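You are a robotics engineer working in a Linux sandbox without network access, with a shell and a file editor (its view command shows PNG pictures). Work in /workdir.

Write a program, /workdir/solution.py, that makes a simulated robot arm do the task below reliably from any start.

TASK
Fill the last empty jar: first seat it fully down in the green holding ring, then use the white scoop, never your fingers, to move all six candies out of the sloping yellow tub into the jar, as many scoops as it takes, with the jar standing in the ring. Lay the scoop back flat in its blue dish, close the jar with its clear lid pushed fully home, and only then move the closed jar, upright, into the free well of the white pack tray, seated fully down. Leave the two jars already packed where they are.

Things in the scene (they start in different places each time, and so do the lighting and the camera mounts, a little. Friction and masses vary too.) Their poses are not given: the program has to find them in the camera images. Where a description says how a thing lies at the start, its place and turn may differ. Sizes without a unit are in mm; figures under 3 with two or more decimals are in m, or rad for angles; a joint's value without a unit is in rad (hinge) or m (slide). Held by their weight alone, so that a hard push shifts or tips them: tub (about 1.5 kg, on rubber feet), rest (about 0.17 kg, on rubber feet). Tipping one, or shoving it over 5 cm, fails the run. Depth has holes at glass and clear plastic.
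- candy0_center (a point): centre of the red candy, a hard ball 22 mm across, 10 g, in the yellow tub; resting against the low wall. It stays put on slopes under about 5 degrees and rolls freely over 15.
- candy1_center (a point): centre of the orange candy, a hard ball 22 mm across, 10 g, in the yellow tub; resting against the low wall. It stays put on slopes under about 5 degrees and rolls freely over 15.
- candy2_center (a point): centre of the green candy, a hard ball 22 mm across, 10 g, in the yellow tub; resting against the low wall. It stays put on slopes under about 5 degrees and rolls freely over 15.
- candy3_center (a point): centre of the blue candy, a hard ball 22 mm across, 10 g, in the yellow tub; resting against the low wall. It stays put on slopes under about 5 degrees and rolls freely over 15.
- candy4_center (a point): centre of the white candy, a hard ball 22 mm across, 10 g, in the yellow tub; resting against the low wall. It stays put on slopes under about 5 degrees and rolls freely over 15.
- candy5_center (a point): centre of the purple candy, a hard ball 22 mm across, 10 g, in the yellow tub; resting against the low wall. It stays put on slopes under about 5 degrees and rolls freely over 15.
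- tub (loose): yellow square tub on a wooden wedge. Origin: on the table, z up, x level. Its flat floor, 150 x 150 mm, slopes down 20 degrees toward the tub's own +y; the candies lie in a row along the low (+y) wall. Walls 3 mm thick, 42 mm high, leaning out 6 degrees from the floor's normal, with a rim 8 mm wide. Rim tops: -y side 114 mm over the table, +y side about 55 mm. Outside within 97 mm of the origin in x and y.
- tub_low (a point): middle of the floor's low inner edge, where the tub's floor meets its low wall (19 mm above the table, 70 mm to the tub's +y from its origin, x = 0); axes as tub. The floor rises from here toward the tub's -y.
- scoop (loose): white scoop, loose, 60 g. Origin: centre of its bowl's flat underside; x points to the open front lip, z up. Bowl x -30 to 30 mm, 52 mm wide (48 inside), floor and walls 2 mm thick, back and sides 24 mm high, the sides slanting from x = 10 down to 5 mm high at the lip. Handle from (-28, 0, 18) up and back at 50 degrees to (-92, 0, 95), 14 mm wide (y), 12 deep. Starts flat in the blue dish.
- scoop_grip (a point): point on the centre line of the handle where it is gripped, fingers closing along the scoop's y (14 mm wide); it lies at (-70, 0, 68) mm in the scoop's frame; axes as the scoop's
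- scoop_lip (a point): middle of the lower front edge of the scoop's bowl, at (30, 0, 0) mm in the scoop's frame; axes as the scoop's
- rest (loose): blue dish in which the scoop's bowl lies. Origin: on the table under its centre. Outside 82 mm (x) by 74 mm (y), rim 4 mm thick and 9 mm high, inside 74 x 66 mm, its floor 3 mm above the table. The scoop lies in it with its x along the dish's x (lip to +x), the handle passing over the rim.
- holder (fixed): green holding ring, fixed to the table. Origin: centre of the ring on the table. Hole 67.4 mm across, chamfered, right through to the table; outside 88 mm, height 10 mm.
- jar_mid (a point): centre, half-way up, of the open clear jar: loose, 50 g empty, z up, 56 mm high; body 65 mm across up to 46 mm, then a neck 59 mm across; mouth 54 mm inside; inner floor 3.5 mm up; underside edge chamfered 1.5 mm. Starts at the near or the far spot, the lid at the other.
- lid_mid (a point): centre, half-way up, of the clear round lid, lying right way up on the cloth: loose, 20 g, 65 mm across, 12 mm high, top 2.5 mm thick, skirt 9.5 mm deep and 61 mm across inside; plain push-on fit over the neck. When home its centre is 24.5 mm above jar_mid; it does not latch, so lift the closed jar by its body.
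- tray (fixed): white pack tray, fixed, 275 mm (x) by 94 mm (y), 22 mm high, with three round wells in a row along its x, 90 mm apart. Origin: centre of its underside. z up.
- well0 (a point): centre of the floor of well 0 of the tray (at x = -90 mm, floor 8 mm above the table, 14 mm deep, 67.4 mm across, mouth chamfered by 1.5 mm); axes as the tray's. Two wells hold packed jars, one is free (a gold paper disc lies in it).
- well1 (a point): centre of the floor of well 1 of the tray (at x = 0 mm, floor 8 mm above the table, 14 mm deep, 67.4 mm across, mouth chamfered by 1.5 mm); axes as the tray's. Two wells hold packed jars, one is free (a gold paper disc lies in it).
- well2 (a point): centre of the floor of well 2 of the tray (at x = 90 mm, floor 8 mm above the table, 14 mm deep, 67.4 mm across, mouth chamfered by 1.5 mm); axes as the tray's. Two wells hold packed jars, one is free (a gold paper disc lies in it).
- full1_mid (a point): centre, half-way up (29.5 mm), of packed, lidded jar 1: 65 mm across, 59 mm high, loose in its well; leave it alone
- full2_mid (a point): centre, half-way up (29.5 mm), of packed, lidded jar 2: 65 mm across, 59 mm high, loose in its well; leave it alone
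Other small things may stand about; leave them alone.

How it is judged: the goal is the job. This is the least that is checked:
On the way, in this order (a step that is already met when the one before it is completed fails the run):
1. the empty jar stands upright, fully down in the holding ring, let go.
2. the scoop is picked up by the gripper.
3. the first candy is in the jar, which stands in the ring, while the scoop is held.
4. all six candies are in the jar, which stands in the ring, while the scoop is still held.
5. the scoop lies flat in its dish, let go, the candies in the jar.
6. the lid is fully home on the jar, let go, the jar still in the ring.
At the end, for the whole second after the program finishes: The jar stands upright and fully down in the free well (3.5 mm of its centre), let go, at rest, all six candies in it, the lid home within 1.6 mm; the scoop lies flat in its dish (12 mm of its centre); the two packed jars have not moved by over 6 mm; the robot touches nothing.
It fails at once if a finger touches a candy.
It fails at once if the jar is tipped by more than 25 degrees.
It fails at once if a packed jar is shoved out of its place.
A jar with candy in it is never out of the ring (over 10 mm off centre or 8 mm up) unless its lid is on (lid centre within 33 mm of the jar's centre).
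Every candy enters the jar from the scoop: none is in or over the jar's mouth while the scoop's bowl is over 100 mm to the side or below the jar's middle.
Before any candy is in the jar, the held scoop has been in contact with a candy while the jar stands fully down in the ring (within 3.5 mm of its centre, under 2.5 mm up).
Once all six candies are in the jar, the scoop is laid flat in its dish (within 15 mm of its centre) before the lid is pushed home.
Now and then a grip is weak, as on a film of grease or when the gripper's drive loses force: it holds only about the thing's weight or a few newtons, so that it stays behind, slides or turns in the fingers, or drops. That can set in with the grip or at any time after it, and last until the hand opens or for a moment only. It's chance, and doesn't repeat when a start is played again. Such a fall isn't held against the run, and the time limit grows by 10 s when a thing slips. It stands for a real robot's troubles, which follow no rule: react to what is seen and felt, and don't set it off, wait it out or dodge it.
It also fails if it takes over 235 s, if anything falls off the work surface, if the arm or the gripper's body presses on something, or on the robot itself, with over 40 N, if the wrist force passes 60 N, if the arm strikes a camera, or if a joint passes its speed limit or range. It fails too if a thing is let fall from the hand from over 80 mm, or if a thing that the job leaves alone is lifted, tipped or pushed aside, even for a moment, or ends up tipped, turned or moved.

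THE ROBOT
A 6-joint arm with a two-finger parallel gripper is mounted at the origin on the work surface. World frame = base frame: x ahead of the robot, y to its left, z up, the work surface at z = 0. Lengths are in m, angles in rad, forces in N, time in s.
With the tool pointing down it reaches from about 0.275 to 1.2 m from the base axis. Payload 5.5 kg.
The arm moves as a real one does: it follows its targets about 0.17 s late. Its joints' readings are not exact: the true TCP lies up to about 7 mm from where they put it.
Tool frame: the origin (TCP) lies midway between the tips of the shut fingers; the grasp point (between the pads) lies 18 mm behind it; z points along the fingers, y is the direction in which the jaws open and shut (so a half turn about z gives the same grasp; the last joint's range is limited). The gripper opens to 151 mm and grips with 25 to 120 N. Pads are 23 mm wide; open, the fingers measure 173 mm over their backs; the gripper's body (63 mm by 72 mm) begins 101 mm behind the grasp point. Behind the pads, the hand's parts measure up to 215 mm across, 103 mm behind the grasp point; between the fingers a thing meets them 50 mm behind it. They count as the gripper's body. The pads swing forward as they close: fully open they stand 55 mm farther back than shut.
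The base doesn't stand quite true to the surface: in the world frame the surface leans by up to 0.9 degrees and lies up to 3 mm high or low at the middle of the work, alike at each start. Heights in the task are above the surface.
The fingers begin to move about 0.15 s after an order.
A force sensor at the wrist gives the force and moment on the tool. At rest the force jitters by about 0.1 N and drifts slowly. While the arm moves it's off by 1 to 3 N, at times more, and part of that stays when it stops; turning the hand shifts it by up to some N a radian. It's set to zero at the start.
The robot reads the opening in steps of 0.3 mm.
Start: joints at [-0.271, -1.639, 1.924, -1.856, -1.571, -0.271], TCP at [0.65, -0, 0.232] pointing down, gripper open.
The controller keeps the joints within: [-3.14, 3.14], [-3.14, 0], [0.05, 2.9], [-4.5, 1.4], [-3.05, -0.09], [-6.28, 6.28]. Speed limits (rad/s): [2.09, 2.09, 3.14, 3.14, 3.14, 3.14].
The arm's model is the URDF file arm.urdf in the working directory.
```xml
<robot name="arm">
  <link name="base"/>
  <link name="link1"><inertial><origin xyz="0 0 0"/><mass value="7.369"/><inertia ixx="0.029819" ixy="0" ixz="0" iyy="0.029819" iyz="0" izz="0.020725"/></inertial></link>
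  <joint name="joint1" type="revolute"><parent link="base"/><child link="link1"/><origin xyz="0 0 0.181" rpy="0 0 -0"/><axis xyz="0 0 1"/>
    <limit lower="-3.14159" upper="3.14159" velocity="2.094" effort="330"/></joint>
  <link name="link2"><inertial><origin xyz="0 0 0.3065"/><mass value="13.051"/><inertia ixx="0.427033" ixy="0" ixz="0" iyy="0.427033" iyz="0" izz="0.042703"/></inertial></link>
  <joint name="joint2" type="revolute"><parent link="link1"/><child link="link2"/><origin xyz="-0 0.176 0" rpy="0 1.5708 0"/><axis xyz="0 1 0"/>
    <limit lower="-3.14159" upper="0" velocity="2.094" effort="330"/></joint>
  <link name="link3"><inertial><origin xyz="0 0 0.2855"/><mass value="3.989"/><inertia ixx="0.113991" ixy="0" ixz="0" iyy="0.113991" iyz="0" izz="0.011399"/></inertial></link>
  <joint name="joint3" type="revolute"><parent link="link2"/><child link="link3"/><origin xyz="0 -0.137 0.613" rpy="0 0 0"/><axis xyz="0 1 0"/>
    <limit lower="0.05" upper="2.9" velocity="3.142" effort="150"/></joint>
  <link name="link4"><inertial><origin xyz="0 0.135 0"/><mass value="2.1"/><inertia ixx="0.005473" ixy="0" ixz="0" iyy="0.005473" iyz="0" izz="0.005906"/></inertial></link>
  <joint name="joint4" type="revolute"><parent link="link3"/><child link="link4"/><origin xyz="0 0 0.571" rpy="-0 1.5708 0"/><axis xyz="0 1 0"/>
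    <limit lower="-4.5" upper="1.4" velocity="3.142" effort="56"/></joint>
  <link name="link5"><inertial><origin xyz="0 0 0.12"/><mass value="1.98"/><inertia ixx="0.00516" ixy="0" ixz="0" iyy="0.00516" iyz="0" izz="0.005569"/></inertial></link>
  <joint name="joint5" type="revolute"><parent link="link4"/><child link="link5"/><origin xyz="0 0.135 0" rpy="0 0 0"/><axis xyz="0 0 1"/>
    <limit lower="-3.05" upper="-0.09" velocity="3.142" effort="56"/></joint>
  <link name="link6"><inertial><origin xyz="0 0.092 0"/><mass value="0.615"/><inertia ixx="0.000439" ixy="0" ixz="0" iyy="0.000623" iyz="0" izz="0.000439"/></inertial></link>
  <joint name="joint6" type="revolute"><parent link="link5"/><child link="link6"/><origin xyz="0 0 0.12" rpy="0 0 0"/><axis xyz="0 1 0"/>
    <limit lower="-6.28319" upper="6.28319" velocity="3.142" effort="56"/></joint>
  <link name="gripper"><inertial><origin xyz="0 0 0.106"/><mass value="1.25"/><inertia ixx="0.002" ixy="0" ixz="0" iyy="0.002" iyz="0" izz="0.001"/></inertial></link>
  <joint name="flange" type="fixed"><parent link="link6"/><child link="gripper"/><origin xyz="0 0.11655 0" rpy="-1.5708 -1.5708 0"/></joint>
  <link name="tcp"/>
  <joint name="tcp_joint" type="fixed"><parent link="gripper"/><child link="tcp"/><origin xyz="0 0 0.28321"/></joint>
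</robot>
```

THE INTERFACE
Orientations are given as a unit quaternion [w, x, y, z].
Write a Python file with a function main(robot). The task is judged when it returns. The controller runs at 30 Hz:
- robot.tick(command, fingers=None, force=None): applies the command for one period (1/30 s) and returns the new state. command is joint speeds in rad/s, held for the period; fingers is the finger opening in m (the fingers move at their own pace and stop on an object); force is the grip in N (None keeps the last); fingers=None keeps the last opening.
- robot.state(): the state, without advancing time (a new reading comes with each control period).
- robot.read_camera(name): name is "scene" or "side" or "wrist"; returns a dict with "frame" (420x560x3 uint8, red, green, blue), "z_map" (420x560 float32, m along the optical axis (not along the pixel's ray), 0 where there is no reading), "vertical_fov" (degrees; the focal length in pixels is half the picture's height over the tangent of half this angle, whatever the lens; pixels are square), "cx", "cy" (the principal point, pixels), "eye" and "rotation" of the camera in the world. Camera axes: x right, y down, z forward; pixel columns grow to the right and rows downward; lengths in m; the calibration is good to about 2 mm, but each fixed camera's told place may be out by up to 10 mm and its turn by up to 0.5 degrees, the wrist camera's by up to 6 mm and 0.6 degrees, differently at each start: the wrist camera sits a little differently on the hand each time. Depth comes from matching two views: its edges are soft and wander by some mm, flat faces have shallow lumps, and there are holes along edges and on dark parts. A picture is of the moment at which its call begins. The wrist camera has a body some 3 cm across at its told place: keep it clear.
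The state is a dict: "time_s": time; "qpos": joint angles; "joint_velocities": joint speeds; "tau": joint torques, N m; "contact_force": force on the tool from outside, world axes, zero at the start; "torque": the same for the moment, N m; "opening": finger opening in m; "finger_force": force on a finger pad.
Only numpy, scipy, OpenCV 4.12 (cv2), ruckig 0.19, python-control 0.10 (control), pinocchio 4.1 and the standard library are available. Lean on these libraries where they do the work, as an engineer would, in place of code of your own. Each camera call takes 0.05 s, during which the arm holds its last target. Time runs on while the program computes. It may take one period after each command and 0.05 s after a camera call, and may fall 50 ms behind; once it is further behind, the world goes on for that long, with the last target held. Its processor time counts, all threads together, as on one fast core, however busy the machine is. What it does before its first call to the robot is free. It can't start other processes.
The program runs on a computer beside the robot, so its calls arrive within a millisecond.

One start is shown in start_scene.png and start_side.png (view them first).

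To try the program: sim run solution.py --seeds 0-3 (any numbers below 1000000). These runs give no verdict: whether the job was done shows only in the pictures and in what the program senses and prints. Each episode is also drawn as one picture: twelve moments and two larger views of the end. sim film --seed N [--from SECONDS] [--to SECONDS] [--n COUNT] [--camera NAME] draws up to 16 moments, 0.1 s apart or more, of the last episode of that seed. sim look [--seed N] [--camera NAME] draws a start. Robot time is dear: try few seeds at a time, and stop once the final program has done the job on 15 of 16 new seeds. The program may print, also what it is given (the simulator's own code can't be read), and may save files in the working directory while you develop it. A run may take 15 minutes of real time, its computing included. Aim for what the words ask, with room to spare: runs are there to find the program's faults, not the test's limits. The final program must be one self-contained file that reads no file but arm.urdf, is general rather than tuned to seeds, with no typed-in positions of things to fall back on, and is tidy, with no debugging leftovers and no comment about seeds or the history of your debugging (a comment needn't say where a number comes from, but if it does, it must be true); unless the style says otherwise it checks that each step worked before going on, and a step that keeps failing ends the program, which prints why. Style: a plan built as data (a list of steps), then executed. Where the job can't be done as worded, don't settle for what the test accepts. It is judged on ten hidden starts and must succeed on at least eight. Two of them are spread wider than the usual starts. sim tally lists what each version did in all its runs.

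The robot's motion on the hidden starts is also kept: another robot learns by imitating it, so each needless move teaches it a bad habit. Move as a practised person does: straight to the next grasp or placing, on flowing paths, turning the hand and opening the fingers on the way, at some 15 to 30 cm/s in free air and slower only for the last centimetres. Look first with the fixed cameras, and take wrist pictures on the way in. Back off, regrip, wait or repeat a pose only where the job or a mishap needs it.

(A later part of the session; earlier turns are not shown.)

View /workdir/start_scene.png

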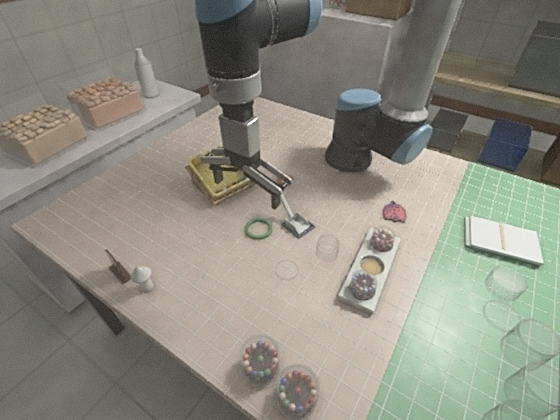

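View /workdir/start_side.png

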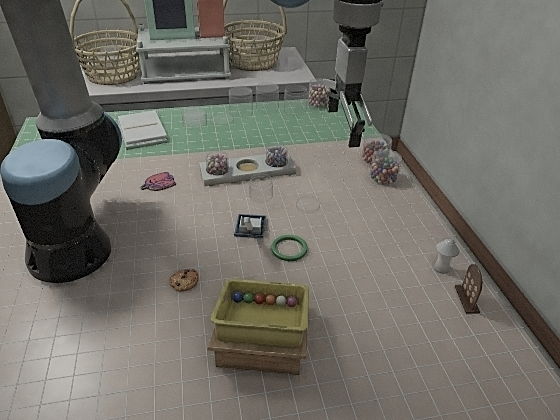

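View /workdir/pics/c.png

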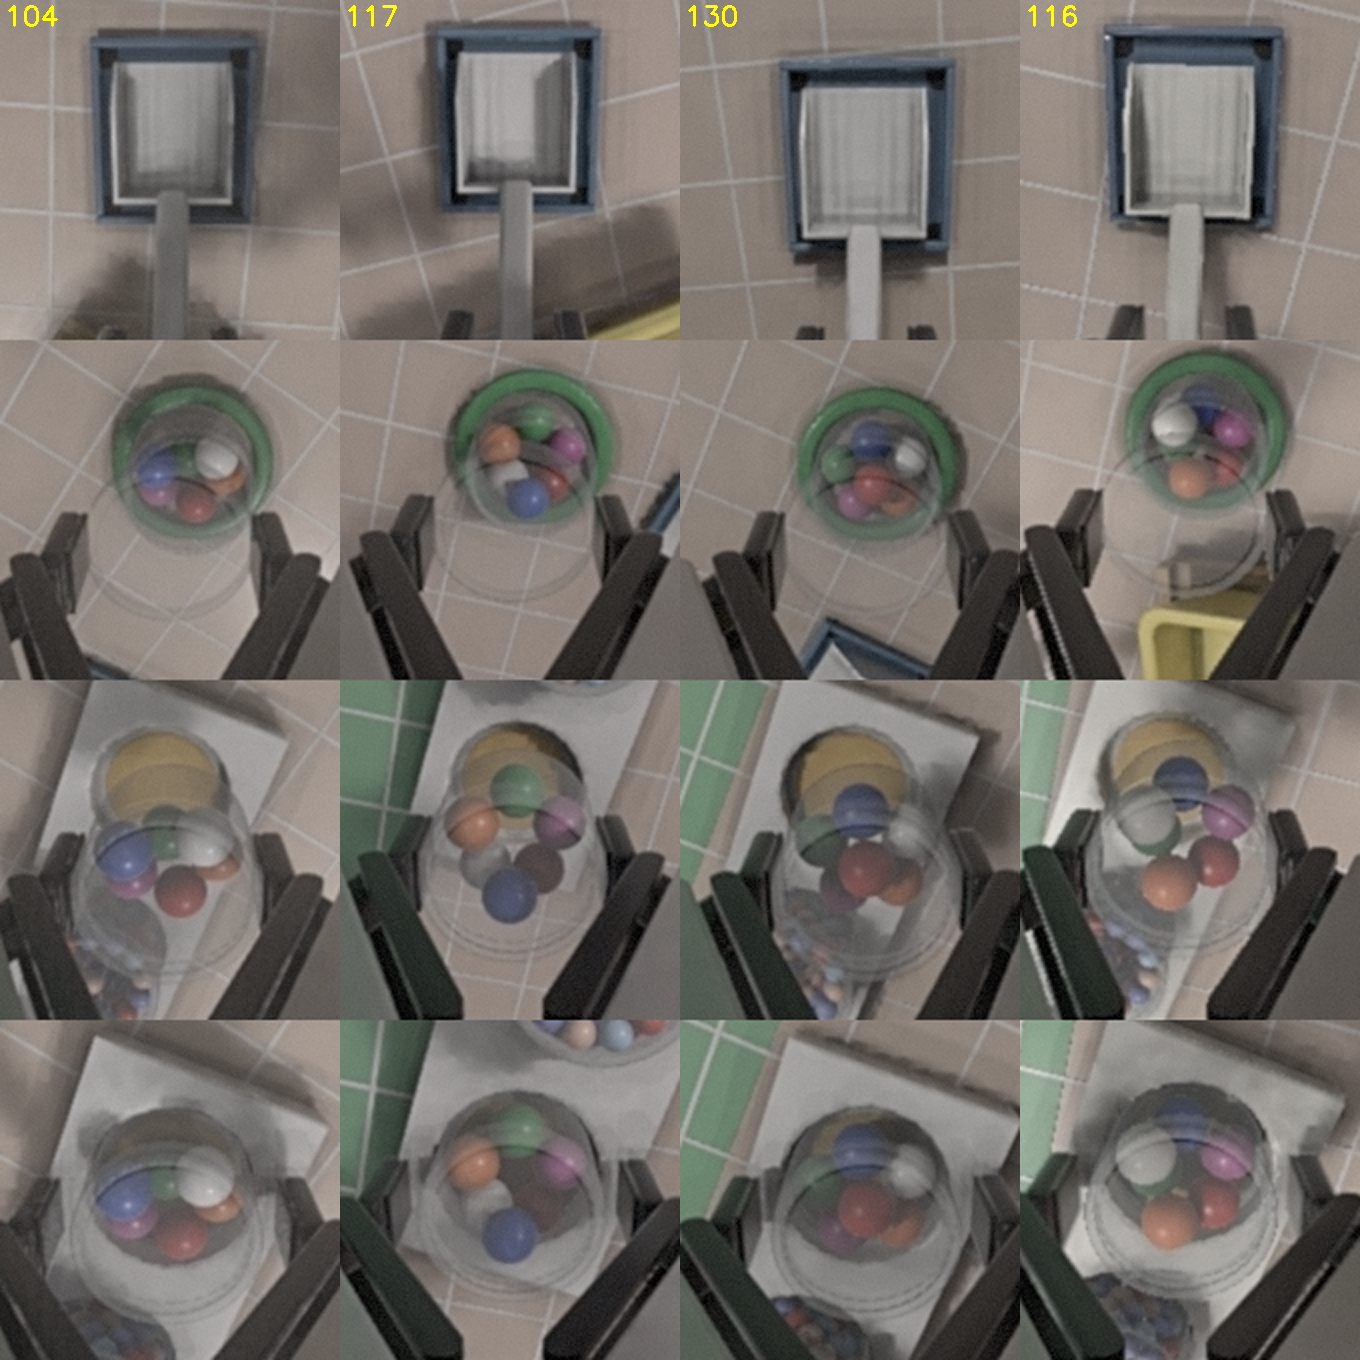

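```bash
cd /workdir && cat dev/rep.py | head -60; cat dev/tail.py; python3 dev/rep.py 117 7 12 | head -60
```

```bash
cd /workdir && python3 dev/rep.py 104 | cut -c1-200 | awk '!/refine/ || NR%6==0' | head -90
```

View /workdir/pics/b.png

```text
from lib import *
import matplotlib; matplotlib.use('Agg'); import matplotlib.pyplot as plt
L,P,EV=load(f'data/r{sys.argv[1]}.pkl');t0,t1=map(float,sys.argv[2:4]) if len(sys.argv)>2 else (0,999)
rows=[(e[0],' '.join(map(str,e[1:]))) for e in EV]
for i,p in enumerate(P[3:],3):
    for f in {f[0]:f for f in sorted(p.get('fits',[]),key=lambda f:f[3]+f[4])}.values():rows.append((p['t'],f'    pic{i} {f[0]} {C(f[2]).round(1)} d{(C(f[2])-C(f[1]))[:3].round(1)} {f[3]:.2f} {f[4]:.2f}'))
for r in sorted(rows,key=lambda r:r[0]):
    if t0<=r[0]<=t1 and not r[1].startswith('sight_held'):print(*r)
L=[l for l in L if t0<=l['time_s']<=t1]
t=np.array([l['time_s'] for l in L]);g=lambda k:np.array([l[k] for l in L])
m=pin.buildModelFromUrdf('arm.urdf');d=m.createData();X_=[]
for q in g('qpos'):pin.framesForwardKinematics(m,d,q);X_.append(C(d.oMf[m.getFrameId('tcp')].homogeneous@TOOL_TO_HAND))
X_=np.array(X_);fig,ax=plt.subplots(4,1,figsize=(20,11),sharex=True)
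ax[0].plot(t,g('contact_force'));ax[1].plot(t,g('opening')*1e3,t,g('finger_force'));ax[2].plot(t,X_[:,2:5]);ax[3].plot(t[1:],np.linalg.norm(np.diff(X_[:,:3],axis=0),axis=1)/np.diff(t))
for e in EV:
    if e[1] in('pick','put','scoop_up','pour','recover') and t0<=e[0]<=t1:ax[3].text(e[0],280,e[1])
for a in ax:a.grid()
plt.tight_layout();plt.savefig('pics/a.png',dpi=80)
print('gaps',[(round(float(a),1),round(float(b),2)) for a,b in zip(t,np.diff(t)) if b>.09])
ims=[]
for i,p in enumerate(P):
    if i>2 and t0<=p['t']<=t1:
        v=View(p,p.get('camera',np.eye(4)));im=p['frame'].copy()
        for f in {f[0]:f for f in sorted(p.get('fits',[]),key=lambda f:f[3]+f[4])}.values():
            if f[0] in globals():
                for q in outline_samples(v,globals()[f[0]],f[2])[1]:cv2.circle(im,tuple(q.round().astype(int).tolist()),0,(255,0,0))
        im=im[:330,100:460].copy() if p['name']=='wrist' else im[90:,100:460].copy();cv2.putText(im,f"{i} t={p['t']}",(4,320),0,.6,(255,255,0),2);ims.append(im)
ims=ims[:30]
if ims:
    ims+=[ims[0]*0]*(-len(ims)%5);save('b',np.vstack([np.hstack(ims[i:i+5]) for i in range(0,len(ims),5)]))


# ---- development recorder
import pickle, traceback, sys as _sys
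_main=main; _match=match; _fc=find_candies
_L=[];_P=[];_EV=[];_J=[]
def _C(T): c=coords(T); return np.r_[c[:3]*1e3,c[3:]/DEG].round(1).tolist()
def _now(): return round(_L[-1]['time_s'],2) if _L else 0
_N={id(v):k for k,v in list(globals().items()) if isinstance(v,Shape)}
def match(view,shape,T,free,reach=0.015):
    m=_match(view,shape,T,free,reach)
    i=[k for k,p in enumerate(_P) if p['z_map'] is view.depth][0]
    _P[i].setdefault('fits',[]).append((_N.get(id(shape)),T,m.pose,m.outline,m.surface,free));_P[i]['camera']=view.camera
    return m
def find_candies(*a):
    r=_fc(*a);_EV.append((_now(),'candies',(r*1e3).round(1).tolist()));return r
def _wrap(cls,n):
    f=getattr(cls,n)
    def g(self,*a,**k):
        if cls is Job and not _J:_J.append(self)
        _EV.append((_now(),n,[x for x in a if isinstance(x,str)]))
        r=f(self,*a,**k)
        if n=='sight_held':_EV.append((_now(),'  in_hand',_C(self.in_hand)))
        if n=='press_home':_EV.append((_now(),'  pressed',r,_C(inv(a[0])@self.pose)[:3],self.force.round(1).tolist()))
        return r
    setattr(cls,n,g)
    for s in PLAN:
        s.actions[:]=[(g,*x[1:]) if x[0] is f else x for x in s.actions]
for _n in 'pick put scoop_up pour sight_held recover let_go withdraw'.split():_wrap(Job,_n)
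for _n in 'press_home grasp'.split():_wrap(Arm,_n)
class _R:
    def __init__(s,r):s.r=r
    def state(s):return s.r.state()
    def tick(s,c,fingers=None,force=None):
        if '_hook' in globals(): fingers,force=_hook(fingers,force)
        st=s.r.tick(c,fingers=fingers,force=force);_L.append(dict(st,cmd=c,fingers=fingers));return st
    def read_camera(s,n):
        c=s.r.read_camera(n);_P.append(dict(c,name=n,t=_now()));return c
def main(robot):
    try:_main(_R(robot))
    except Exception:traceback.print_exc(file=_sys.stdout)
    finally:
        k=int(_P[0]['eye'][0]*1e6);print('KEY',k)
        pickle.dump((_L,_P,_EV),open('data/run_%d.pkl'%k,'wb'))
7.05     pic6 SCOOP [512.4 -51.1   4.5  75.2  -0.4  -0.5] d[0.3 1.8 0. ] 0.88 0.89
8.07 grasp []
8.47 scoop_up []
8.7 recover ['scoop']
9.0 pick ['scoop', 'dish']
9.0     pic7 SCOOP [511.  -59.1   4.3  76.1  -0.4  -0.5] d[-1.5 -8.  -0.1] 0.86 0.85
9.92 grasp []
10.35 scoop_up []
11.58   in_hand [80.7, -1.1, -68.3, -1.7, 0.9, -0.1]
11.58     pic8 SCOOP [ 535.8 -218.1  109.3   95.    22.9   -1.7] d[ 1.4 -2.1 -0.1] 0.74 0.90
11.58     pic8 TUB [ 537.5 -241.1    2.1   98.3   -0.    -0.8] d[-1.6 -3.5  0.5] 0.97 0.78
11.67 candies [[-10.4, -53.6], [-10.0, -31.5], [-10.1, 38.1], [-10.2, 60.7], [-10.5, -7.9], [-10.1, 16.2]]
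gaps []
```

```text
0 pick ['jar', 'ring']
1.96     pic3 JAR [512.9 152.2   4.2  53.1  -0.5  -0.3] d[-0.4  0.9  0. ] 1.00 1.00
2.81 grasp []
3.17 put ['jar', 'ring']
4.47     pic4 RING [633.4  -6.    3.7  72.8  -0.4  -0.4] d[ 0.4 -2.1 -0. ] 0.91 0.91
4.47     pic4 None [629.3   1.2  47.   72.1  -1.1  -0.4] d[ 0.   0.1 -1.9] 0.99 0.99
4.47     pic4 JAR_BODY [629.4   1.5  48.9  72.1  -0.6  -0.4] d[-0.1 -0.3 -0. ] 1.00 1.00
4.56   in_hand [0.4, -0.0, -14.2, 0.0, -0.0, 0.0]
4.79 press_home []
5.99   pressed True [0.0, 0.0, 0.5] [-0.6, 0.8, 3.8]
5.99 let_go []
6.26     pic5 JAR [633.5  -5.9   3.6  72.7  -0.4  -0.4] d[0.1 0.1 0. ] 1.00 1.00
6.34 pick ['scoop', 'dish']
7.88     pic6 SCOOP [454.8 -62.5   4.3  91.7  -0.2  -0.5] d[ 4.4 -5.2  0. ] 0.84 0.93
8.86 grasp []
9.29 scoop_up []
10.56   in_hand [81.6, 0.7, -68.8, 0.3, 0.7, 0.2]
10.56     pic7 SCOOP [ 449.  -246.6  107.6   60.4   22.3    0. ] d[-1.4 -1.1 -0.9] 0.59 0.88
10.56     pic7 TUB [ 440.9 -269.4    1.3   58.4   -0.5   -0.2] d[-3.5 -2.7  0.4] 0.94 0.75
10.64 candies [[-10.4, 37.4], [-10.8, -9.2], [-10.2, -56.9], [-9.9, 61.4], [-10.0, -32.7], [-10.4, 14.0]]
13.28 pour []
14.41     pic8 SCOOP [582.1 -82.9  94.2  60.9 -11.5   0.8] d[-5.5  3.9 -0.2] 0.35 0.67
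14.41     pic8 JAR_IN_RING [630.9  -8.1   1.7  58.4  -0.3  -0.1] d[-2.6 -2.2 -0. ] 0.69 0.69
14.82   in_hand [81.9, 7.5, -69.1, 2.7, 0.5, 1.7]
14.82 candies [[-15.7, 4.9], [-16.5, -15.7]]
16.76 candies []
16.76 candies [[1.0, -15.6], [-11.3, 1.7]]
16.76 scoop_up []
18.31   in_hand [79.9, 0.1, -71.1, -0.1, 2.1, -0.7]
18.31     pic10 SCOOP [ 453.1 -259.8  113.7   55.1   24.8   -3.7] d[ 4.8 -6.3 -0.8] 0.53 0.91
18.31     pic10 TUB [ 441.  -269.6    1.5   58.5   -0.4   -0.2] d[ 0.1 -0.2  0.5] 0.71 0.79
18.39 candies [[-9.9, -7.8], [-10.2, 37.5], [-9.9, 61.5], [-9.6, 14.1]]
20.73 pour []
21.82     pic11 SCOOP [573.9 -87.9  93.7  60.4 -11.6  -0.1] d[ 0.3  0.4 -0. ] 0.36 0.74
21.82     pic11 JAR_IN_RING [629.8  -6.3   1.6  58.5  -0.3  -0.1] d[-1.   1.8  0. ] 0.59 0.59
22.27   in_hand [80.4, 0.0, -71.3, 1.7, 1.8, -0.4]
22.27 candies [[-15.9, 10.7], [-16.5, -12.1]]
24.21 candies []
24.21 candies [[14.7, -4.9], [6.8, 14.1], [-11.4, 2.1], [-1.8, -16.4]]
24.21 scoop_up []
25.79   in_hand [78.5, 0.3, -72.7, 0.2, 2.9, -0.2]
25.79     pic13 SCOOP [ 413.4 -235.8  113.6   56.8   24.4   -0.6] d[-1.5 -1.7 -0.6] 0.57 0.90
25.79     pic13 TUB [ 440.5 -269.6    1.4   58.8   -0.6   -0.1] d[-0.5 -0.   0.5] 0.74 0.80
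25.88 candies [[-9.9, 40.2], [-9.3, 62.2]]
28.21 pour []
29.38     pic14 SCOOP [570.6 -77.   93.3  60.3 -11.2  -0.4] d[ 0.4 -0.1 -0.2] 0.41 0.77
29.38     pic14 JAR_IN_RING [630.1  -5.5   1.6  58.8  -0.3  -0. ] d[0.3 0.8 0. ] 0.79 0.79
29.82   in_hand [78.6, -0.1, -72.9, 1.6, 3.0, -0.4]
29.82 candies [[-15.6, 11.6], [-16.3, -10.1]]
31.76 candies []
31.76 candies [[-11.6, 2.1], [14.7, -5.4], [2.5, 16.3], [-6.8, -14.6]]
31.76 pick ['scoop', 'dish']
31.76 put ['scoop', 'dish']
33.01   in_hand [77.4, 0.3, -74.4, -0.2, 3.8, 0.2]
33.01     pic16 DISH [454.7 -62.2   0.9  93.8  -0.2  -0.4] d[ 4.3 -4.9  0. ] 0.63 0.63
33.01     pic16 SCOOP [452.2 -58.   63.   90.1   0.5   0. ] d[-0.4 -1.1 -1.6] 0.83 0.93
33.49 press_home []
34.39   pressed True [-0.0, 0.0, -0.3] [-0.3, 0.2, 1.7]
34.39 let_go []
34.69     pic17 SCOOP [454.9 -61.5   3.7  93.8  -0.1  -0.4] d[0.2 0.7 0. ] 0.74 0.91
34.77 pick ['lid', 'jar']
36.88     pic18 LID [635.1 168.6   5.6  63.   -0.9  -0.4] d[0.5 1.4 0. ] 1.00 1.00
37.49 grasp []
37.89 put ['lid', 'jar']
39.16     pic19 SEATED_JAR [633.2  -2.8   3.9  32.   -0.8   0.2] d[3.2 2.8 0.1] 0.50 0.50
39.16     pic19 None [630.3   3.6 106.4  33.7   0.    0.4] d[-0.2 -0.1 -1.4] 0.91 0.91
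39.24   in_hand [0.3, 0.0, 4.3, 0.0, 0.0, 0.0]
39.61 press_home []
40.88   pressed True [0.1, -0.1, 0.4] [-1.0, -0.3, 5.6]
40.88 let_go []
41.17 pick ['jar', 'well']
41.17     pic20 CLOSED_JAR [633.3  -2.9   3.7  32.   -0.8   0.2] d[-0.1 -0.  -0. ] 1.00 1.00
41.79 grasp []
42.16 put ['jar', 'well']
43.86     pic21 DISC [630.4 297.3  15.4  32.   -1.1   0.3] d[0.5 1.9 0. ] 0.47 0.47
43.86     pic21 None [630.1 289.1  71.8  32.   -1.    0.2] d[0.1 0.  0. ] 0.84 0.84
43.86     pic21 JAR_BODY [629.9 289.   71.8  32.   -1.    0.2] d[-0.1 -0.1 -0. ] 1.00 1.00
43.94   in_hand [-0.1, 0.0, -14.2, 0.0, 0.0, 0.0]
44.21 press_home []
45.54   pressed True [-0.1, 0.0, 0.4] [-1.8, -0.0, 4.2]
45.54 let_go []
45.81 withdraw []
45.81     pic22 CLOSED_JAR [630.5 297.3  15.1  32.   -1.1   0.3] d[0.3 0.1 0. ] 0.84 0.84
gaps []
```

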